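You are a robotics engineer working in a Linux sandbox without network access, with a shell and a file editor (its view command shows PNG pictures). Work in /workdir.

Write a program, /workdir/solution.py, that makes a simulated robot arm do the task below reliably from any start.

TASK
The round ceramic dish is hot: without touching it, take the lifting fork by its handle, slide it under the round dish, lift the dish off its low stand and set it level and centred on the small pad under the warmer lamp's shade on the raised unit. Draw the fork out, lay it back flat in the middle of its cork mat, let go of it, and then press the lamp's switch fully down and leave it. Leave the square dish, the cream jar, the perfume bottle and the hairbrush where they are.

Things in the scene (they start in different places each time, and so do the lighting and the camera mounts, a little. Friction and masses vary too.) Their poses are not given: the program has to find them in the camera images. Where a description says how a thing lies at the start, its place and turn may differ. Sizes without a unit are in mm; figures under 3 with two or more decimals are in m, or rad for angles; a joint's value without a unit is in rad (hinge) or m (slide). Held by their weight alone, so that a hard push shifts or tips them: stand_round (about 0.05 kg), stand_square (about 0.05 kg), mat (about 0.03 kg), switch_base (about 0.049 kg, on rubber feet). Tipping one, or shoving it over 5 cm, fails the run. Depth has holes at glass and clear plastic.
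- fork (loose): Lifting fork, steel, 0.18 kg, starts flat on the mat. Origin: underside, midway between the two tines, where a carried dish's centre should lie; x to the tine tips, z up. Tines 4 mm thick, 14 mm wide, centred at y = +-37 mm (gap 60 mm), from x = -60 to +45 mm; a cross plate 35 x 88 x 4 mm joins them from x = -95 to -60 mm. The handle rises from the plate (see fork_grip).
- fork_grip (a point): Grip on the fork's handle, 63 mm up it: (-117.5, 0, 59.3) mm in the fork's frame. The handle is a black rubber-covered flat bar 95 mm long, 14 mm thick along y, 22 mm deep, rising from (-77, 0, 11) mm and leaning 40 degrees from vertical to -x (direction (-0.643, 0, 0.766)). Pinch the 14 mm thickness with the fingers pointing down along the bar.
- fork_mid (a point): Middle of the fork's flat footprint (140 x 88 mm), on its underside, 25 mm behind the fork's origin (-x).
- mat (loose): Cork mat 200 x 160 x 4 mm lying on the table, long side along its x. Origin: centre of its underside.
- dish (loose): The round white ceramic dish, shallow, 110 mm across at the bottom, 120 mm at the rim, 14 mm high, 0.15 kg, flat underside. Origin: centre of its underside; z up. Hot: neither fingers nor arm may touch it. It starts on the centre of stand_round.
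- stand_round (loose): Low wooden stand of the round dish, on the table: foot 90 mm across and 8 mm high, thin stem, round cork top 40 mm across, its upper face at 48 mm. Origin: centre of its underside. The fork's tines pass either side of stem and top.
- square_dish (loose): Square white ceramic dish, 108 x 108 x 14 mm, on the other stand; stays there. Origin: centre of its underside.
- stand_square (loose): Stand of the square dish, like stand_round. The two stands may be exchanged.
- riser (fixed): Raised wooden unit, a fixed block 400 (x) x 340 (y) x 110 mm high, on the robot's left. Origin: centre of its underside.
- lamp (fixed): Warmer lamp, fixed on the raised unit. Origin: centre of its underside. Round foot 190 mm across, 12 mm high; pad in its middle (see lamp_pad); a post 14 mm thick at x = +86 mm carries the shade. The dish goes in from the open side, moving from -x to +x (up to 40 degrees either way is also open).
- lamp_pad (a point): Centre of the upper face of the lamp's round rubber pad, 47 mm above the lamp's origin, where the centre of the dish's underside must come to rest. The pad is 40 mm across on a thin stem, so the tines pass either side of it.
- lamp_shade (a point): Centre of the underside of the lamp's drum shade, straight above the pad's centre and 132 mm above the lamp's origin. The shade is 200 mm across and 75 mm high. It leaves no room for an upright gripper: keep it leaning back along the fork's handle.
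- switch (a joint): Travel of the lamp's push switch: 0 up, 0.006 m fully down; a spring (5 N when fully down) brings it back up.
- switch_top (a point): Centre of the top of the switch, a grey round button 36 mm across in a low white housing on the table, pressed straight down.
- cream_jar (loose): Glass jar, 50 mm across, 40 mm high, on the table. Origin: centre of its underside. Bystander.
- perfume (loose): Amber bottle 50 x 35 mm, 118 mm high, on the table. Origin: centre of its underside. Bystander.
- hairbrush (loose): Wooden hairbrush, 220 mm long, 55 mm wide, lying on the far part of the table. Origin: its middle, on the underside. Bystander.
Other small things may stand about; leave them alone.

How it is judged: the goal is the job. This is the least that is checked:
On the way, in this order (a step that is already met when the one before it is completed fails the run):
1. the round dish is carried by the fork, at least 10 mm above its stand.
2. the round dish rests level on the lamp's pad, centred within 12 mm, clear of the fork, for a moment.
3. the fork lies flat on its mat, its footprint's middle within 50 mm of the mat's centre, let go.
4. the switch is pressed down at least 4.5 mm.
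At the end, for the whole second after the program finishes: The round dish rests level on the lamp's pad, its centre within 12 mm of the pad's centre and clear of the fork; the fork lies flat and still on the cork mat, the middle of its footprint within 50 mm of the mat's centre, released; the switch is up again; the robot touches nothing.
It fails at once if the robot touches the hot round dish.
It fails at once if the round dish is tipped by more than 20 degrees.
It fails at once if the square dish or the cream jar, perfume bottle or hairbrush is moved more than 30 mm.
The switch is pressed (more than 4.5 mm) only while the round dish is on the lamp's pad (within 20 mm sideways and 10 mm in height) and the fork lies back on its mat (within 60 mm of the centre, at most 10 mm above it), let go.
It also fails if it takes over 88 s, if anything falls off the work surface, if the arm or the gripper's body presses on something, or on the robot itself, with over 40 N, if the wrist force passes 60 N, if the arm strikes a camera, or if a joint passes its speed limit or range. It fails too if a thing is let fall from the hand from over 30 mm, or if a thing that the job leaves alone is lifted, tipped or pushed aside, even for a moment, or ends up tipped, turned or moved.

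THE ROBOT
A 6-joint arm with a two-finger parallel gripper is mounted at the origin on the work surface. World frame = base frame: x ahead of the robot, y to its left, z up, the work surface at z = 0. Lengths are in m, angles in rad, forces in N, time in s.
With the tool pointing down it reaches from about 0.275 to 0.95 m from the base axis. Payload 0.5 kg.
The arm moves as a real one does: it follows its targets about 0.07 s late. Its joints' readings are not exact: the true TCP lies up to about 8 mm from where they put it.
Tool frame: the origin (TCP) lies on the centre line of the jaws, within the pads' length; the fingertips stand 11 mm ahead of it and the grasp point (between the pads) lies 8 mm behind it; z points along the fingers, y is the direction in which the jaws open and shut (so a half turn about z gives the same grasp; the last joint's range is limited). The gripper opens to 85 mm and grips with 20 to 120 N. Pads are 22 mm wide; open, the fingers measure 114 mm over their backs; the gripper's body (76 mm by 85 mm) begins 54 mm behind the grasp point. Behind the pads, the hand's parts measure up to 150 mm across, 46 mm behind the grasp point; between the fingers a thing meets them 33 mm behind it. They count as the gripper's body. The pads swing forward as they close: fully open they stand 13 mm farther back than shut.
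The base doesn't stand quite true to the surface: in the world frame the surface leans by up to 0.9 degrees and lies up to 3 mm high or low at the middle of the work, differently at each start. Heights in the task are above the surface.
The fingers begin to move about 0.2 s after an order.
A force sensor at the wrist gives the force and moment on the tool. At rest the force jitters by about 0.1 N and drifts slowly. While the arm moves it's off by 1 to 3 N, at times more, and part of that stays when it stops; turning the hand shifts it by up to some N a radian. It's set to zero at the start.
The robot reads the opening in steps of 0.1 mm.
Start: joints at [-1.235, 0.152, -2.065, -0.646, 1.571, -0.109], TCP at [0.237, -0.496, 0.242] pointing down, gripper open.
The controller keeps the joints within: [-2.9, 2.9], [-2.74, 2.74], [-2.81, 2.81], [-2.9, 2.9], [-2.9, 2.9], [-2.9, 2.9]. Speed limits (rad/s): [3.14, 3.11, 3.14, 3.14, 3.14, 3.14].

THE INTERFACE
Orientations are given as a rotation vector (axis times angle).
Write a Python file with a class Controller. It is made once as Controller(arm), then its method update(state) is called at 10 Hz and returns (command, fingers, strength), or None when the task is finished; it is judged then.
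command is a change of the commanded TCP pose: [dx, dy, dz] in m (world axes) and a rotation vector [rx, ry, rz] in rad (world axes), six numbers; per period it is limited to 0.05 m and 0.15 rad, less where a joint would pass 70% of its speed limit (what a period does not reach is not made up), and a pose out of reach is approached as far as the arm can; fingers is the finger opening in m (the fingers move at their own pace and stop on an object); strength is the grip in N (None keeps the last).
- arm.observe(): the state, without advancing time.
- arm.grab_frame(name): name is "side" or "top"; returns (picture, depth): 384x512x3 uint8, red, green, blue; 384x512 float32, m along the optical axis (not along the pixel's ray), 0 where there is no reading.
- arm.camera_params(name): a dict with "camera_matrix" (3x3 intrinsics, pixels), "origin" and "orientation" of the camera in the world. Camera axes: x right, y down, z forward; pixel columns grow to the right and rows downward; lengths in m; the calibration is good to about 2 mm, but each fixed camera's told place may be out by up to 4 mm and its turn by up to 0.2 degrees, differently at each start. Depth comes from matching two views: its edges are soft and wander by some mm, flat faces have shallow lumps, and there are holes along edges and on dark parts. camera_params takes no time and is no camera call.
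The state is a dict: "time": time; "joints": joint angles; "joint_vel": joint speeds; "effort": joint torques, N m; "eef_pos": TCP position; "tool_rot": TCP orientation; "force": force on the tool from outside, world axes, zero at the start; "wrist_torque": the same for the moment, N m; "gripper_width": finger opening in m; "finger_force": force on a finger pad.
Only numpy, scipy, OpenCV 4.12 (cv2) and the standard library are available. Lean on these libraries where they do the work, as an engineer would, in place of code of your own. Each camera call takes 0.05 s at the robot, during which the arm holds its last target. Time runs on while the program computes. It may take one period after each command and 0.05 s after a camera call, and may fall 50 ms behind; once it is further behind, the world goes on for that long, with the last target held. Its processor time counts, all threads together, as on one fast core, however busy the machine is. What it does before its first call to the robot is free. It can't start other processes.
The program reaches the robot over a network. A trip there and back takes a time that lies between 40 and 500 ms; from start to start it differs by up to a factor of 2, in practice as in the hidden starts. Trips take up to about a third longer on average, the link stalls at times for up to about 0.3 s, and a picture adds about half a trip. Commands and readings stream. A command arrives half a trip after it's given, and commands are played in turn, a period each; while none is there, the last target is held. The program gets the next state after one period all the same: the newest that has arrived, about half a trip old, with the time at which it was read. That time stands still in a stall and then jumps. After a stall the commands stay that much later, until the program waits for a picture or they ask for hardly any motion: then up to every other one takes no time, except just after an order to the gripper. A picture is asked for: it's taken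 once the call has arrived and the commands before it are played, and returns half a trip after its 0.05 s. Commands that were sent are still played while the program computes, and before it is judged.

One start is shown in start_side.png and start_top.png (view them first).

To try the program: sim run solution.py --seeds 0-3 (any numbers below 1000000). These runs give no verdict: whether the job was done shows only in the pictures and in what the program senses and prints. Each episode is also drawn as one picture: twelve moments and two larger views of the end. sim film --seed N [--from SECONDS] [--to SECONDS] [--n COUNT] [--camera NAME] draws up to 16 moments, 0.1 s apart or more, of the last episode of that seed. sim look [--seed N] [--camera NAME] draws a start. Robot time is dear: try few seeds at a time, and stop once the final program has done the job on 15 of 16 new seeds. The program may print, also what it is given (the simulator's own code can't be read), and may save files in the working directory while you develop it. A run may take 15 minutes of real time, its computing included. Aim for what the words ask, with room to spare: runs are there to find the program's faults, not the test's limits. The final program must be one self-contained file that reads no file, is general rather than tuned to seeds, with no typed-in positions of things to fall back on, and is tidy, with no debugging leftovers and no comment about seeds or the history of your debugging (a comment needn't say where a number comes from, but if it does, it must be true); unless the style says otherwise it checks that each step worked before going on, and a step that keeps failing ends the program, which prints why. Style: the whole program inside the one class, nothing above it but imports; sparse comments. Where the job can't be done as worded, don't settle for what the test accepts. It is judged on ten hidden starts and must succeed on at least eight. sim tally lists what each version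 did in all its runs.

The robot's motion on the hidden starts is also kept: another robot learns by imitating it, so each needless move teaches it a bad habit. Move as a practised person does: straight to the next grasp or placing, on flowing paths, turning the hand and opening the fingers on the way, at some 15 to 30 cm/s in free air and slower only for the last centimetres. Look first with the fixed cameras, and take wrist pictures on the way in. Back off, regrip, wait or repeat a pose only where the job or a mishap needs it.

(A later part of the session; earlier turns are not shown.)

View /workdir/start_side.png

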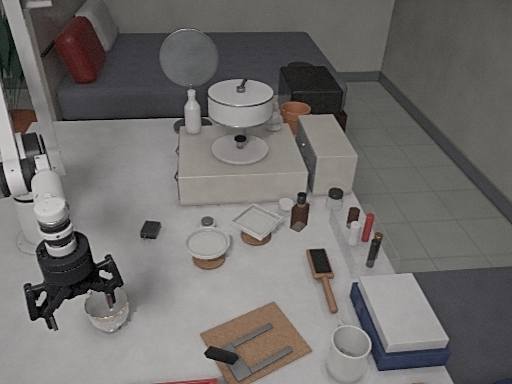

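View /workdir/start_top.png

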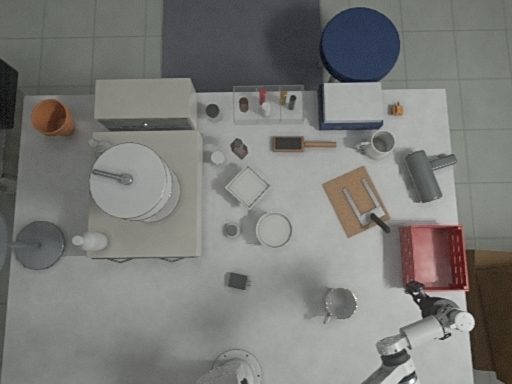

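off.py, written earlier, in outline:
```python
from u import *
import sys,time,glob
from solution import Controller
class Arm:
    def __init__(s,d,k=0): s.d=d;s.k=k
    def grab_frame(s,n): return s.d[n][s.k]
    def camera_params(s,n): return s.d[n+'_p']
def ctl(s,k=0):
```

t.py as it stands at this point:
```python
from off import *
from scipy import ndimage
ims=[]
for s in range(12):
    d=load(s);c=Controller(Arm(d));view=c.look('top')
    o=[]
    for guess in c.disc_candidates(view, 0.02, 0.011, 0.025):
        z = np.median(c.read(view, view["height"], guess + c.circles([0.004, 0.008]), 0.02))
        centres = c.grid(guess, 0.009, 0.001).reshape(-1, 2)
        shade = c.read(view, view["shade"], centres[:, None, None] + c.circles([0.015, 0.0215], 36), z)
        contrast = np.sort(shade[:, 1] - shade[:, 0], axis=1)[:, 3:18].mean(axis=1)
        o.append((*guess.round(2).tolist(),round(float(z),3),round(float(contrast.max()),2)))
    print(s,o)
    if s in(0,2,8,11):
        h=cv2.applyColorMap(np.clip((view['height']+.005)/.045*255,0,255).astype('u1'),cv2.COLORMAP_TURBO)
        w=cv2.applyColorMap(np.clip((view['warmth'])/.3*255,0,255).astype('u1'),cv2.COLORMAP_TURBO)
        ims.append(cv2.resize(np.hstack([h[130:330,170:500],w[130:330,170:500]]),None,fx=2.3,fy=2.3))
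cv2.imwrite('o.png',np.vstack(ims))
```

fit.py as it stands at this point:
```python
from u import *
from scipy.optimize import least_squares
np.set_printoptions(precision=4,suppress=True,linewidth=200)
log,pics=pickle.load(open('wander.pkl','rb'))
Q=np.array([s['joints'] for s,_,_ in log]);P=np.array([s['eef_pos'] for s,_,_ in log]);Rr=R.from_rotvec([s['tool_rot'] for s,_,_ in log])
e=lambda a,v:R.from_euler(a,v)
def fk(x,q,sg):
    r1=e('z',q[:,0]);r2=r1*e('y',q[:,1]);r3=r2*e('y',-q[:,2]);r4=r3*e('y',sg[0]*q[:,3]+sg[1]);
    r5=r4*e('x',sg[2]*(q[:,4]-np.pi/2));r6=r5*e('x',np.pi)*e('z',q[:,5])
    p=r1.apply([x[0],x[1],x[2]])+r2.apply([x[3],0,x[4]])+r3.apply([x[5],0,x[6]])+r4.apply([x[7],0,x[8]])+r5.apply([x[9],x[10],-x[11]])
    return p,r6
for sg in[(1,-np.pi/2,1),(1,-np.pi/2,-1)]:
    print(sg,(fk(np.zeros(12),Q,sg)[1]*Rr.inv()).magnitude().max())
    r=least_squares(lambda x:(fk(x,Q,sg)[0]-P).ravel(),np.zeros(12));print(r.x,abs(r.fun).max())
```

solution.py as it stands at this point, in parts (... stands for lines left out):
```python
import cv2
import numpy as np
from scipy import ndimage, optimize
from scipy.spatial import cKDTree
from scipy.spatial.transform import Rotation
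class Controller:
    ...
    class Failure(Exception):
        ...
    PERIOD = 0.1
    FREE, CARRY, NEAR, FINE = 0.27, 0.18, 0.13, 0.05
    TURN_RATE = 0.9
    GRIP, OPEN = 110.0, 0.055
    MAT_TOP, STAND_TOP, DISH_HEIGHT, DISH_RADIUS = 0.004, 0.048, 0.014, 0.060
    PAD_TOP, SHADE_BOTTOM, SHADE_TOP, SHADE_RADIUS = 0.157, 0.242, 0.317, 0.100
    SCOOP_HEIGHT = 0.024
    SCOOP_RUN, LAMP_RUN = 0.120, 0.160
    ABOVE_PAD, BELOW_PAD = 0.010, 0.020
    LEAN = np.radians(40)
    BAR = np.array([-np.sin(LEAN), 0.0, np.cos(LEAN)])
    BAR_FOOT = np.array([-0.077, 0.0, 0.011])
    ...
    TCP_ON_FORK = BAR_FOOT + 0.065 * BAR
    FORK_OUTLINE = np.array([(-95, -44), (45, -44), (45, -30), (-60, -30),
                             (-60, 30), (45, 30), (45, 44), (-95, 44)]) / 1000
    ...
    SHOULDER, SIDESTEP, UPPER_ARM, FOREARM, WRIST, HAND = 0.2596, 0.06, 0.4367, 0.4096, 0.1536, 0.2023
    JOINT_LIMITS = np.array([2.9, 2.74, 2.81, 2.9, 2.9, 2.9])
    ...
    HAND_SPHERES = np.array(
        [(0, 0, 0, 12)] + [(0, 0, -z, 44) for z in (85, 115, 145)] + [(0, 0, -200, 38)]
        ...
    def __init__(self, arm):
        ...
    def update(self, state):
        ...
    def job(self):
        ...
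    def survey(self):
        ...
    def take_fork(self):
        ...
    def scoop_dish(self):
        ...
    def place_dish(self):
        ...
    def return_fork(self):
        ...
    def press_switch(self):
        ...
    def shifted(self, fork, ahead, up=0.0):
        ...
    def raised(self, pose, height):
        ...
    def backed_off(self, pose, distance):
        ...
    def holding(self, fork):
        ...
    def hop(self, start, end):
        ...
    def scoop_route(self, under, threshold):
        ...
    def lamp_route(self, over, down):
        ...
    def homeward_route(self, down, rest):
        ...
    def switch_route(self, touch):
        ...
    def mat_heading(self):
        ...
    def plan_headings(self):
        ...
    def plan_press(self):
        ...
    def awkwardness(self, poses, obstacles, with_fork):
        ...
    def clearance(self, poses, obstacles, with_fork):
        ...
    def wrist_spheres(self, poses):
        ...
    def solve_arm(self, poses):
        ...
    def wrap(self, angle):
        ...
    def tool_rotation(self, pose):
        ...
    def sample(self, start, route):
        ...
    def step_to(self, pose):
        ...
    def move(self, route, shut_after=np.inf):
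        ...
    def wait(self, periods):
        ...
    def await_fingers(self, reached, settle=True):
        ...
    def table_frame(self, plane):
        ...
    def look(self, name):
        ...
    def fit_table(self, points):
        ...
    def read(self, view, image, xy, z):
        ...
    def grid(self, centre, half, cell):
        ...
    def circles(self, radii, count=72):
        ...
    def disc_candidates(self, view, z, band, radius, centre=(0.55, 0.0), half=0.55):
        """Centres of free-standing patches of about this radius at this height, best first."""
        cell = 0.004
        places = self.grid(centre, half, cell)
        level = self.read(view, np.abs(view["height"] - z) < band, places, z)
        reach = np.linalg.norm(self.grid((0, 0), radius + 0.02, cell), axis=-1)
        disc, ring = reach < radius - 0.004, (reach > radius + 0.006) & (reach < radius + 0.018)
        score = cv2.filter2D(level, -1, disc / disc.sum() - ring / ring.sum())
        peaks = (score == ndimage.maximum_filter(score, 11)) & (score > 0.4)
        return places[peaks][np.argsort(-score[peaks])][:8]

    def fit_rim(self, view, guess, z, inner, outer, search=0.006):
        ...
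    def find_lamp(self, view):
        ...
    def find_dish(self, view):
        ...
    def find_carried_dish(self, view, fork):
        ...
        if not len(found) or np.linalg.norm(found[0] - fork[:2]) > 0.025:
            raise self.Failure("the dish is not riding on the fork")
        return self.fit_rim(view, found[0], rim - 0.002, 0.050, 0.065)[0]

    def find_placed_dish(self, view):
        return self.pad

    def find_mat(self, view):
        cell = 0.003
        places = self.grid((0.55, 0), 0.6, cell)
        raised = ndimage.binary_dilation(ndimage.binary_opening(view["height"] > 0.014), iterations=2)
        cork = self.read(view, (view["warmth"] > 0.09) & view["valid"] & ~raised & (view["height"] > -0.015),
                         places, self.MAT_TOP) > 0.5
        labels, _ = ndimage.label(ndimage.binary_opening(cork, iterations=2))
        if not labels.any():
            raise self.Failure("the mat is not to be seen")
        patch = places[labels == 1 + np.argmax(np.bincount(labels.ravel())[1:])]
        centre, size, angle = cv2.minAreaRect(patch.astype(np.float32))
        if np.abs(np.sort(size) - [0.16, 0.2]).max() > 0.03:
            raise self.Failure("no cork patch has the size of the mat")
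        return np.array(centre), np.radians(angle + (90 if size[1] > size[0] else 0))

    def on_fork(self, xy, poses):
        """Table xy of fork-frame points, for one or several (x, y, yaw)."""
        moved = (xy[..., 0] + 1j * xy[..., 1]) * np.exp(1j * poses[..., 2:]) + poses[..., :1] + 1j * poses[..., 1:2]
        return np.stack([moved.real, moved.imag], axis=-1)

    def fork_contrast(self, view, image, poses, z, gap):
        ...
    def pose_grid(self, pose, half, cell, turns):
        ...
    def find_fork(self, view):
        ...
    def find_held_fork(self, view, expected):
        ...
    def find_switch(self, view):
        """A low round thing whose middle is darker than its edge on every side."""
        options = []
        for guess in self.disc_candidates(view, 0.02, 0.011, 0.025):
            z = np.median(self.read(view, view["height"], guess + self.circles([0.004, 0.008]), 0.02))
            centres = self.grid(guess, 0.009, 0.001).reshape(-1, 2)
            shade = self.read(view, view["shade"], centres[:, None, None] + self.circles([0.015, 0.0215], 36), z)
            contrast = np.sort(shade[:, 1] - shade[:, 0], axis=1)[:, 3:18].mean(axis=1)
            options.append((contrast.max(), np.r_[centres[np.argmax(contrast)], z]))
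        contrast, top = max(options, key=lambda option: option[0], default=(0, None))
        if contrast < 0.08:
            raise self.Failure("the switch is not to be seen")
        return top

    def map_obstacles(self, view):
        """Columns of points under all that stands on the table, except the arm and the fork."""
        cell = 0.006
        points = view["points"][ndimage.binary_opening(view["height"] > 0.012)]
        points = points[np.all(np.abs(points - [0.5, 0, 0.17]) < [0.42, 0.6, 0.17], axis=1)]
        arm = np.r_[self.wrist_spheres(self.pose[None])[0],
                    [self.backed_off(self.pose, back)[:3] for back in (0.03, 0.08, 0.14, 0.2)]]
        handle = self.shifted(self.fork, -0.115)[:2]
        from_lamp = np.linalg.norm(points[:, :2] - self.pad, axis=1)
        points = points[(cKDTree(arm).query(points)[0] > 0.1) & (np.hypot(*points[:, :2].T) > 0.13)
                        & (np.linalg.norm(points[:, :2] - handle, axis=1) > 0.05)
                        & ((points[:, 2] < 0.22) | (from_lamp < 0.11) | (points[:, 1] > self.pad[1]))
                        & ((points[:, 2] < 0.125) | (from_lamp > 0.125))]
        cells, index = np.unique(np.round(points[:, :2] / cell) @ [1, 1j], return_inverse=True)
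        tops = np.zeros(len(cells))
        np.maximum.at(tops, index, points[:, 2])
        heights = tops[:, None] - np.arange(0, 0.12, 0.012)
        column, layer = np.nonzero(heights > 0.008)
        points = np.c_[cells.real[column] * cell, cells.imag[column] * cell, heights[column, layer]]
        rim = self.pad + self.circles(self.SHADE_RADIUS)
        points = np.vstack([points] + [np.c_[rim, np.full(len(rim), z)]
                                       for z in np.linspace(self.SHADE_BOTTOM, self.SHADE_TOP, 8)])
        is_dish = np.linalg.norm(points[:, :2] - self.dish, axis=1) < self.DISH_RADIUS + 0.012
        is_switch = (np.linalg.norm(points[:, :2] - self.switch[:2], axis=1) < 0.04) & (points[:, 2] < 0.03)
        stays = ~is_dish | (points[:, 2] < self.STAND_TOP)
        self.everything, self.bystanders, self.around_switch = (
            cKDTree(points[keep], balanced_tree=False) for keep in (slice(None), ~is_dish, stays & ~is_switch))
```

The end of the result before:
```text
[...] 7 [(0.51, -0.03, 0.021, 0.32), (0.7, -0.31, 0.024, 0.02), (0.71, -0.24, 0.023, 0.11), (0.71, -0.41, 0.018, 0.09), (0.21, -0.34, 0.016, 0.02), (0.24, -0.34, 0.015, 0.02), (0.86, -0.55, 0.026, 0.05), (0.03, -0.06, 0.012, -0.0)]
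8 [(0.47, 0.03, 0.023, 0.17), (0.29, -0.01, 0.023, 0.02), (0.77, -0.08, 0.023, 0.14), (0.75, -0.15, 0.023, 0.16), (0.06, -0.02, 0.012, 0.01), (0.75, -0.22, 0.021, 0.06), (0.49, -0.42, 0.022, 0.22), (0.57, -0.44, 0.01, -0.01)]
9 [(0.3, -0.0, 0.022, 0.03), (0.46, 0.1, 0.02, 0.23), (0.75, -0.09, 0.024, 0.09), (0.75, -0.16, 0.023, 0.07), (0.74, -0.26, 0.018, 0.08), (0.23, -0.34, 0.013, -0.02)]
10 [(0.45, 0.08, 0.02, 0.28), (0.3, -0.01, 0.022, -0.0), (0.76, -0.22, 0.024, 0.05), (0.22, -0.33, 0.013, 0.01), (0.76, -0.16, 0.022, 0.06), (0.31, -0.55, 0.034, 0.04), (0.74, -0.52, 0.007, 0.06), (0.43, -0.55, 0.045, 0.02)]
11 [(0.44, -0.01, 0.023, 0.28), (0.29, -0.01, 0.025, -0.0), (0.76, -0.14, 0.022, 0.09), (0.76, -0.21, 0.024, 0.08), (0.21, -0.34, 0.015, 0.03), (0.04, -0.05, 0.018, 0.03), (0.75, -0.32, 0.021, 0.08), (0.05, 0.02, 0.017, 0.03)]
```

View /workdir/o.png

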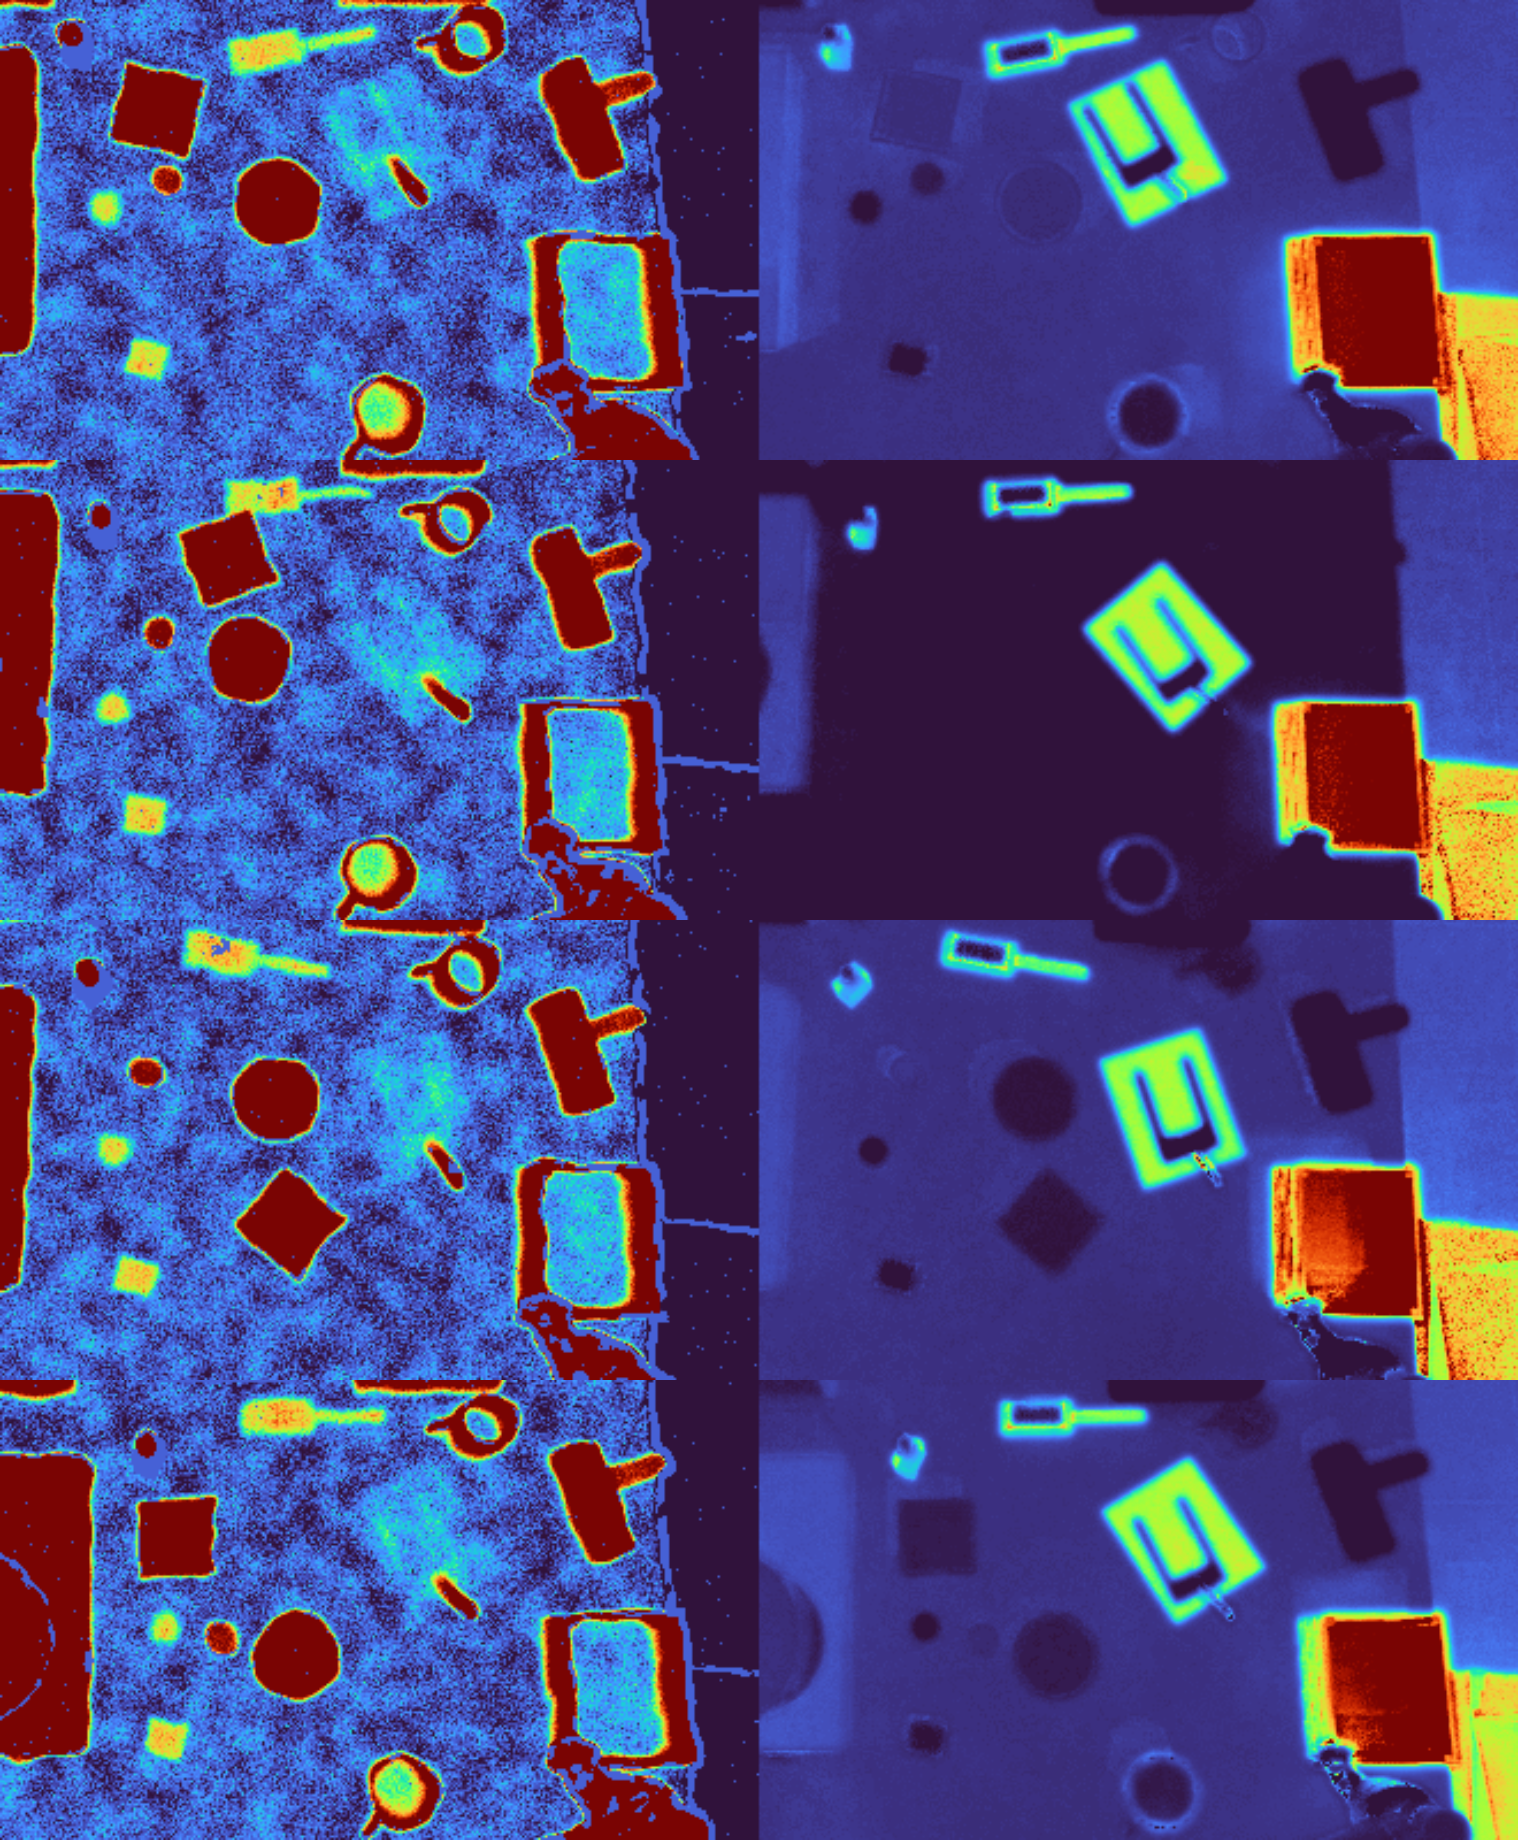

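```bash
cd /workdir; python3 - <<'E'
s=open('solution.py').read()
a=s.index('    def find_mat(');b=s.index('    def on_fork(')
s=s[:a]+'''    def find_mat(self, view):
        """The flat cork-coloured patch that has the mat's size."""
        places = self.grid((0.55, 0), 0.6, 0.003)
        height = cv2.medianBlur(view["height"], 5)
        flat = ndimage.binary_erosion(np.abs(height) < 0.014)
        cork = self.read(view, flat & (view["warmth"] > 0.09) & (view["warmth"] < 0.28), places, self.MAT_TOP) > 0.5
        labels, _ = ndimage.label(ndimage.binary_opening(ndimage.binary_closing(cork, iterations=3), iterations=3))
        for label in 1 + np.argsort(-np.bincount(labels.ravel())[1:]):
            centre, size, angle = cv2.minAreaRect(places[labels == label].astype(np.float32))
            if np.abs(np.sort(size) - [0.16, 0.2]).max() < 0.025:
                return np.array(centre), np.radians(angle + (90 if size[1] > size[0] else 0))
        raise self.Failure("the mat is not to be seen")

'''+s[b:]
s=s.replace('''"""A low round thing whose middle is darker than its edge on every side."""''','''"""A low, colourless round thing whose middle is darker than its edge on every side."""''')
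s=s.replace('''0.011, 0.025):
''','''0.011, 0.025):
            around = guess + self.circles([0.01, 0.02, 0.03])
            if np.percentile(self.read(view, view["warmth"], around, 0.02), 90) > 0.08:
                continue
''').replace("np.argsort(-score[peaks])][:8]","np.argsort(-score[peaks])][:12]")
open('solution.py','w').write(s)
E
cat > t.py <<'E'
from off import *
ims=[]
for s in (2,5,6,11):
    c=ctl(s);P=c.everything.data;im=np.zeros((700,900),'u1');P=P[np.argsort(P[:,2])]
    im[(700-(P[:,0]-.05)*780).astype(int),(450-P[:,1]*740).astype(int)]=np.clip(P[:,2]/.3*230+25,0,255)
    ims.append(cv2.applyColorMap(cv2.dilate(im,np.ones((5,5))),cv2.COLORMAP_TURBO));print(c.switch,len(P))
cv2.imwrite('o.png',np.vstack([np.hstack(ims[:2]),np.hstack(ims[2:])]))
E
python3 t.py
```

View /workdir/o.png

```text
[0.443 0.04  0.023] 46238
[ 0.486 -0.026  0.021] 46509
[0.52  0.046 0.021] 45992
[ 0.447 -0.008  0.023] 47563
```

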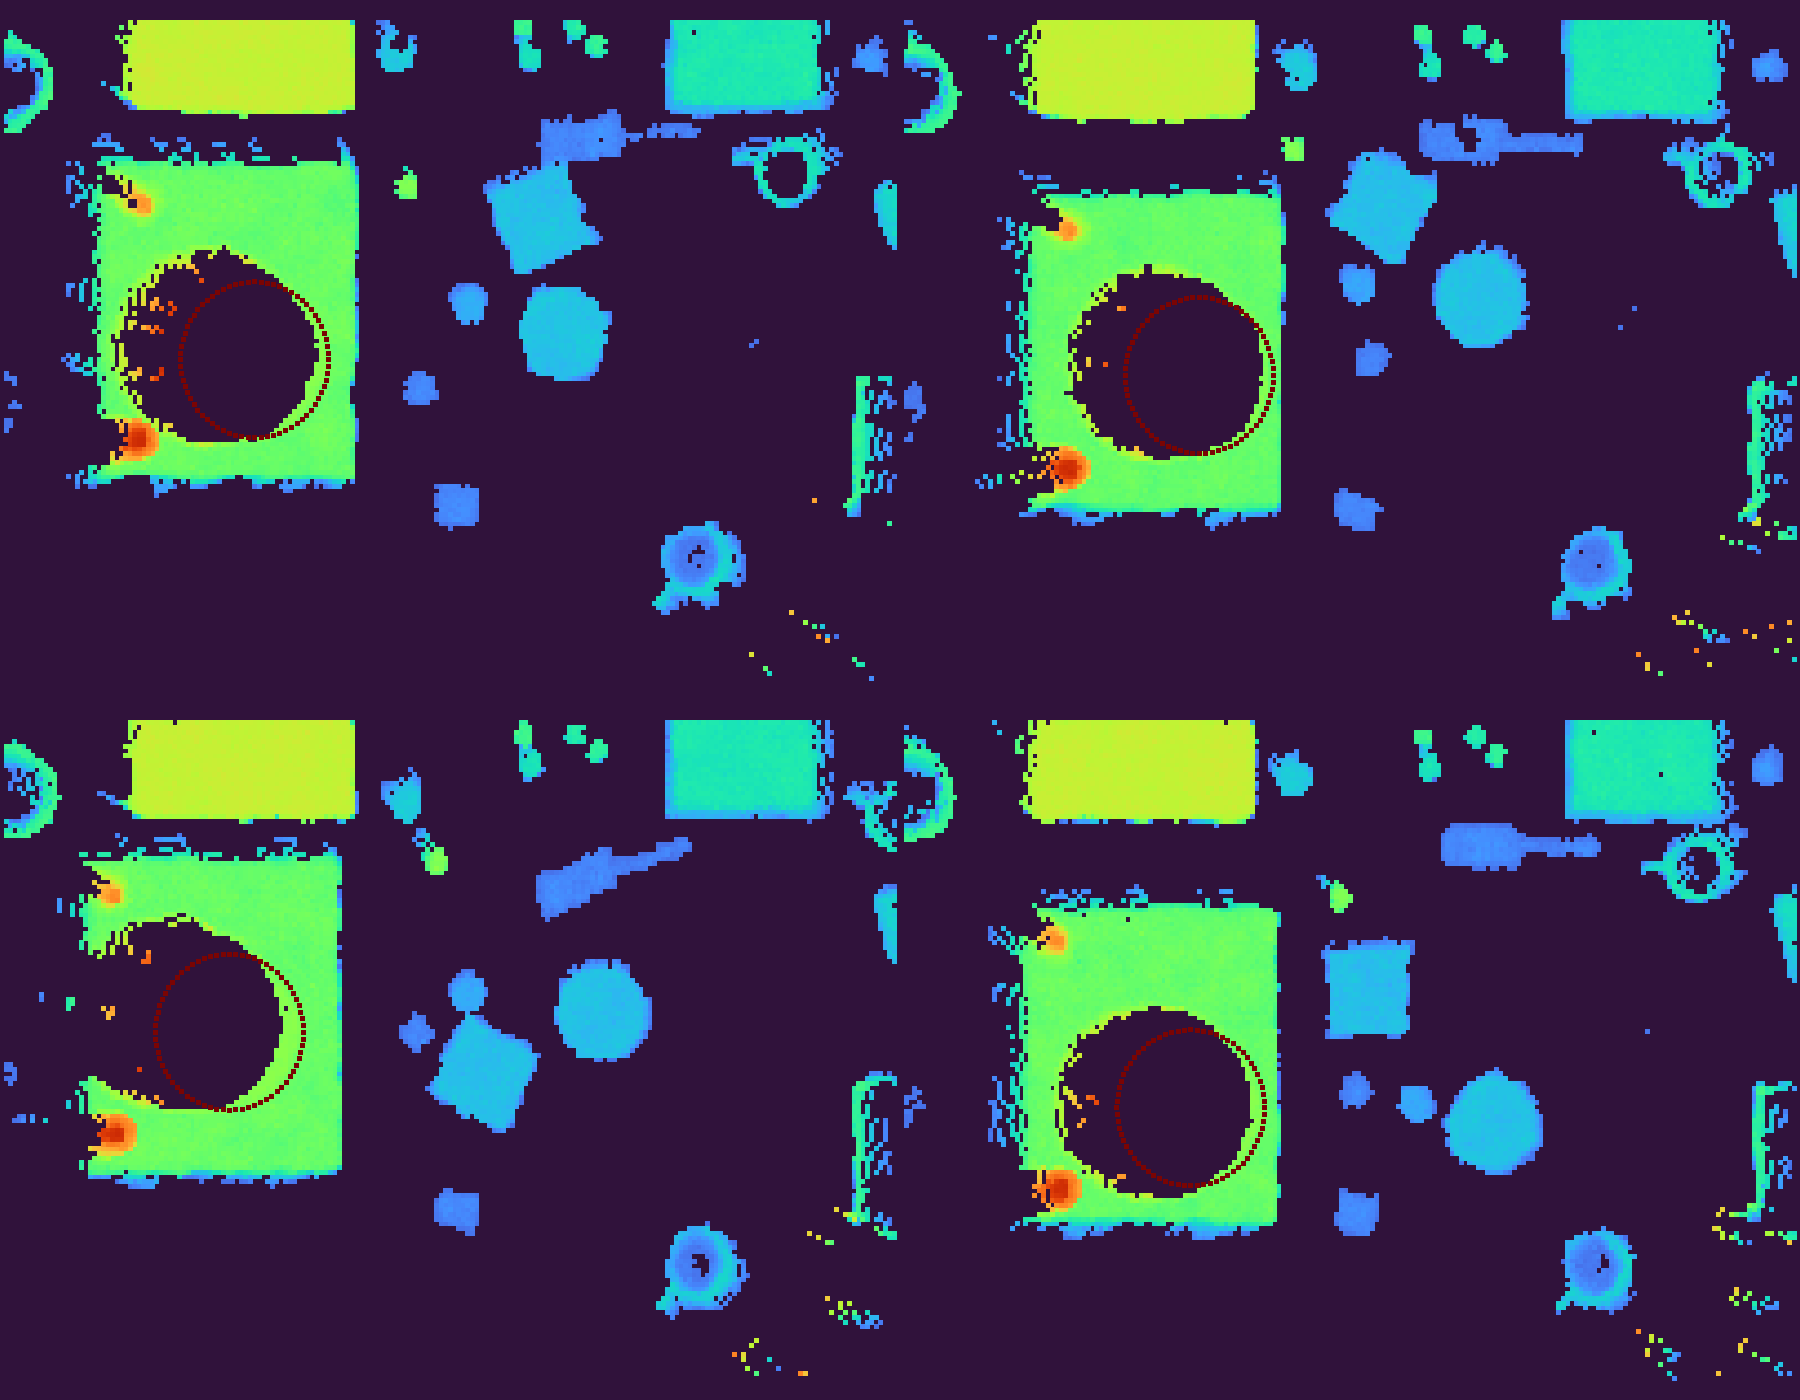

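```bash
cd /workdir; python3 - <<'E'
s=open('solution.py').read()
a=s.index('        points = view["points"][ndimage.binary_opening');b=s.index('        cells, index =')
s=s[:a]+'''        points, height = view["points"], view["height"]
        arm = np.r_[self.wrist_spheres(self.pose[None])[0],
                    [self.backed_off(self.pose, back)[:3] for back in (0.03, 0.08, 0.14, 0.2)]]
        is_arm = height > 0.2
        is_arm[is_arm] = cKDTree(arm).query(points[is_arm])[0] < 0.15
        solid = (height > 0.012) & (cv2.medianBlur(height, 5) > 0.014)
        points = points[solid & ~ndimage.binary_dilation(is_arm, iterations=8)]
        handle = self.shifted(self.fork, -0.115)[:2]
        is_fork = (np.linalg.norm(points[:, :2] - handle, axis=1) < 0.05) | (
            (np.linalg.norm(points[:, :2] - self.mat, axis=1) < 0.1) & (points[:, 2] < 0.02))
        is_shade = (np.linalg.norm(points[:, :2] - self.pad, axis=1) < 0.125) & (points[:, 2] > 0.125)
        in_reach = np.all(np.abs(points - [0.52, 0, 0.17]) < [0.4, 0.6, 0.17], axis=1)
        points = points[in_reach & ~is_fork & ~is_shade]
'''+s[b:]
s=s.replace("< 0.04) & (points[:, 2] < 0.03)","< 0.035) & (points[:, 2] < 0.038)")
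open('solution.py','w').write(s)
E
export OMP_NUM_THREADS=1 OPENBLAS_NUM_THREADS=1; python3 off.py 0 1 2 3 4 5 6 7 8 9 10 11
python3 - <<'E'
from off import *
c=ctl(0);log,_=pickle.load(open('wander.pkl','rb'))
P=np.array([np.r_[s['eef_pos'],(R.from_rotvec(s['tool_rot'])*R.from_euler('x',np.pi)).as_euler('ZYX')] for s,_,_ in log])
print(abs(c.solve_arm(P)[0]-[s['joints'] for s,_,_ in log]).max(0))
E
```

View /workdir/o.png

```text
0 the mat is not to be seen
1 t1.06 fork [ 0.507 -0.343] 43 mat 35 dish [ 0.456 -0.128] pad [0.542 0.301] 110 sw [0.471 0.058 0.021] scoop 58 entry 95 press [35. -0.]
    rep [ 0.   0.   0.   0.   0.   0.   0.   0.   0.   0.  -2.7] dishfits [0.34, 0.15]
    grasp 3.6s room 36 base 371 spare 0.60 dq 0.10 | hop 1.4s room 15 base 373 spare 0.57 dq 0.06 | scoop 4.5s room 29 base 323 spare 0.44 dq 0.04 | lamp 3.8s room 14 base 414 spare 0.64 dq 0.04 | home 3.1s room 10 base 382 spare 0.64 dq 0.06 | sw 3.6s room 50 base 273 spare 0.33 dq 0.08
2 t0.83 fork [ 0.56  -0.376] 34 mat 41 dish [ 0.516 -0.151] pad [0.486 0.264] 82 sw [0.443 0.04  0.023] scoop 74 entry 77 press [41. -0.]
    rep [-0.4 -0.5  0.   1.5 -0.   0.   0.   0.   0.   1.   1.8] dishfits [0.37, 0.13]
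    grasp 3.5s room 27 base 378 spare 0.62 dq 0.10 | hop 1.5s room 18 base 472 spare 0.50 dq 0.11 | scoop 4.3s room 35 base 268 spare 0.40 dq 0.04 | lamp 3.8s room 14 base 264 spare 0.33 dq 0.06 | home 3.1s room 11 base 264 spare 0.34 dq 0.06 | sw 3.7s room 18 base 286 spare 0.36 dq 0.08
3 t0.75 fork [ 0.524 -0.321] 35 mat 31 dish [ 0.655 -0.181] pad [0.495 0.305] 98 sw [0.442 0.083 0.025] scoop 55 entry 83 press [-44.  -0.]
    rep [-0.   0.2  0.  -4.2  0.   0.   0.5  0.   0.  -0.   1.4] dishfits [0.38, 0.14]
    grasp 3.5s room 50 base 354 spare 0.54 dq 0.10 | hop 1.3s room 22 base 410 spare 0.64 dq 0.08 | scoop 4.6s room 23 base 308 spare 0.49 dq 0.03 | lamp 3.8s room 14 base 303 spare 0.43 dq 0.05 | home 3.0s room 10 base 304 spare 0.43 dq 0.06 | sw 3.6s room 19 base 241 spare 0.23 dq 0.15
4 t0.76 fork [ 0.507 -0.281] 23 mat 29 dish [ 0.558 -0.119] pad [0.494 0.278] 108 sw [0.495 0.047 0.023] scoop 63 entry 93 press [29. -0.]
    rep [ 0.3  0.3  0.  -1.1 -0.   0.   0.   0.   0.   1.  -1.5] dishfits [0.31, 0.15]
    grasp 3.3s room 50 base 297 spare 0.37 dq 0.09 | hop 1.5s room 22 base 319 spare 0.44 dq 0.13 | scoop 4.0s room 34 base 386 spare 0.67 dq 0.04 | lamp 3.8s room 14 base 356 spare 0.57 dq 0.04 | home 2.8s room 10 base 344 spare 0.54 dq 0.09 | sw 3.4s room 33 base 276 spare 0.33 dq 0.08
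5 t0.77 fork [ 0.606 -0.354] 31 mat 39 dish [ 0.561 -0.176] pad [0.466 0.204] 90 sw [ 0.486 -0.026  0.021] scoop 66 entry 75 press [39. -0.]
    rep [-0.2 -0.6  0.  -9.   0.   0.   0.   0.  -3.   2.  -0.9] dishfits [0.35, 0.18]
    grasp 3.4s room 50 base 376 spare 0.61 dq 0.09 | hop 1.6s room 19 base 470 spare 0.63 dq 0.11 | scoop 4.2s room 29 base 264 spare 0.41 dq 0.04 | lamp 3.8s room 14 base 248 spare 0.29 dq 0.06 | home 2.9s room 12 base 253 spare 0.33 dq 0.06 | sw 3.4s room 46 base 335 spare 0.47 dq 0.07
6 t0.72 fork [ 0.578 -0.402] 29 mat 30 dish [ 0.545 -0.204] pad [0.522 0.298] 102 sw [0.52  0.046 0.021] scoop 89 entry 92 press [60. -0.]
    rep [ 0.1  0.   0.  -5.6  0.   0.   0.   0.   0.   1.  -2. ] dishfits [0.33, 0.1]
    grasp 3.4s room 14 base 385 spare 0.63 dq 0.09 | hop 1.9s room 15 base 480 spare 0.33 dq 0.12 | scoop 4.7s room 46 base 401 spare 0.33 dq 0.03 | lamp 3.8s room 14 base 380 spare 0.62 dq 0.04 | home 3.2s room 10 base 390 spare 0.63 dq 0.06 | sw 3.8s room 18 base 349 spare 0.53 dq 0.07
7 t0.70 fork [ 0.513 -0.222] 29 mat 30 dish [ 0.667 -0.092] pad [0.515 0.209] 74 sw [ 0.506 -0.028  0.021] scoop 34 entry 69 press [45. -0.]
    rep [ 0.3 -0.1  0.  -8.7  0.   0.  -0.5  0.   0.   0.  -0.1] dishfits [0.33, 0.16]
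    grasp 3.4s room 50 base 278 spare 0.33 dq 0.09 | hop 1.2s room 20 base 299 spare 0.38 dq 0.04 | scoop 3.8s room 21 base 259 spare 0.37 dq 0.09 | lamp 3.8s room 14 base 256 spare 0.31 dq 0.06 | home 2.3s room 10 base 256 spare 0.32 dq 0.09 | sw 3.0s room 26 base 290 spare 0.37 dq 0.09
8 t0.53 fork [ 0.563 -0.404] 18 mat 20 dish [ 0.542 -0.199] pad [0.501 0.292] 94 sw [0.469 0.031 0.023] scoop 63 entry 79 press [20. -0.]
    rep [ 0.7  0.4  0.  -0.3  0.   0.   0.   0.   0.   0.   1.2] dishfits [0.36, 0.14]
    grasp 3.2s room 31 base 370 spare 0.58 dq 0.08 | hop 1.6s room 19 base 431 spare 0.62 dq 0.13 | scoop 4.6s room 30 base 288 spare 0.44 dq 0.03 | lamp 3.8s room 14 base 286 spare 0.38 dq 0.05 | home 3.1s room 10 base 286 spare 0.39 dq 0.06 | sw 3.6s room 35 base 288 spare 0.36 dq 0.07
9 t0.57 fork [ 0.625 -0.269] 33 mat 40 dish [ 0.557 -0.081] pad [0.556 0.333] 110 sw [0.464 0.097 0.02 ] scoop 98 entry 100 press [40. -0.]
    rep [ 0.1 -0.3  0.  -6.4  0.   0.   0.   0.   0.  -1.  -1.3] dishfits [0.34, 0.11]
    grasp 3.4s room 50 base 357 spare 0.54 dq 0.08 | hop 2.0s room 14 base 429 spare 0.35 dq 0.13 | scoop 4.2s room 31 base 485 spare 0.35 dq 0.03 | lamp 3.8s room 14 base 454 spare 0.64 dq 0.04 | home 3.0s room 10 base 437 spare 0.63 dq 0.06 | sw 3.5s room 42 base 302 spare 0.40 dq 0.07
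10 t0.58 fork [ 0.553 -0.315] 26 mat 23 dish [ 0.652 -0.124] pad [0.523 0.307] 98 sw [0.45  0.076 0.02 ] scoop 76 entry 83 press [23. -0.]
    rep [ 0.8  0.5  0.  -0.   0.   0.   0.   0.   0.   1.  -1.2] dishfits [0.35, 0.17]
    grasp 3.3s room 50 base 340 spare 0.49 dq 0.09 | hop 1.8s room 19 base 385 spare 0.61 dq 0.12 | scoop 4.4s room 26 base 334 spare 0.55 dq 0.03 | lamp 3.8s room 14 base 331 spare 0.50 dq 0.05 | home 2.9s room 11 base 320 spare 0.48 dq 0.08 | sw 3.5s room 32 base 261 spare 0.29 dq 0.08
11 t0.56 fork [ 0.58  -0.373] 25 mat 31 dish [ 0.402 -0.193] pad [0.425 0.215] 76 sw [ 0.447 -0.008  0.023] scoop 75 entry 81 press [31. -0.]
    rep [-0.3 -0.3  0.   2.7  0.   0.   0.5  0.5  0.   0.   5.4] dishfits [0.35, 0.13]
    grasp 3.3s room 47 base 373 spare 0.59 dq 0.09 | hop 2.6s room 18 base 443 spare 0.31 dq 0.14 | scoop 4.2s room 44 base 266 spare 0.31 dq 0.04 | lamp 3.8s room 14 base 236 spare 0.27 dq 0.06 | home 2.9s room 11 base 251 spare 0.34 dq 0.06 | sw 3.4s room 29 base 296 spare 0.36 dq 0.07
Traceback (most recent call last):
  File "<stdin>", line 2, in <module>
  File "/workdir/off.py", line 10, in ctl
    d=load(s);c=Controller(Arm(d,k));c.state=d['state'];c.survey();return c
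                                                        ~~~~~~~~^^
  File "/workdir/solution.py", line 86, in survey
    self.mat, self.mat_yaw = self.find_mat(top)
                             ~~~~~~~~~~~~~^^^^^
  File "/workdir/solution.py", line 480, in find_mat
    raise self.Failure("the mat is not to be seen")
solution.Controller.Failure: the mat is not to be seen
```

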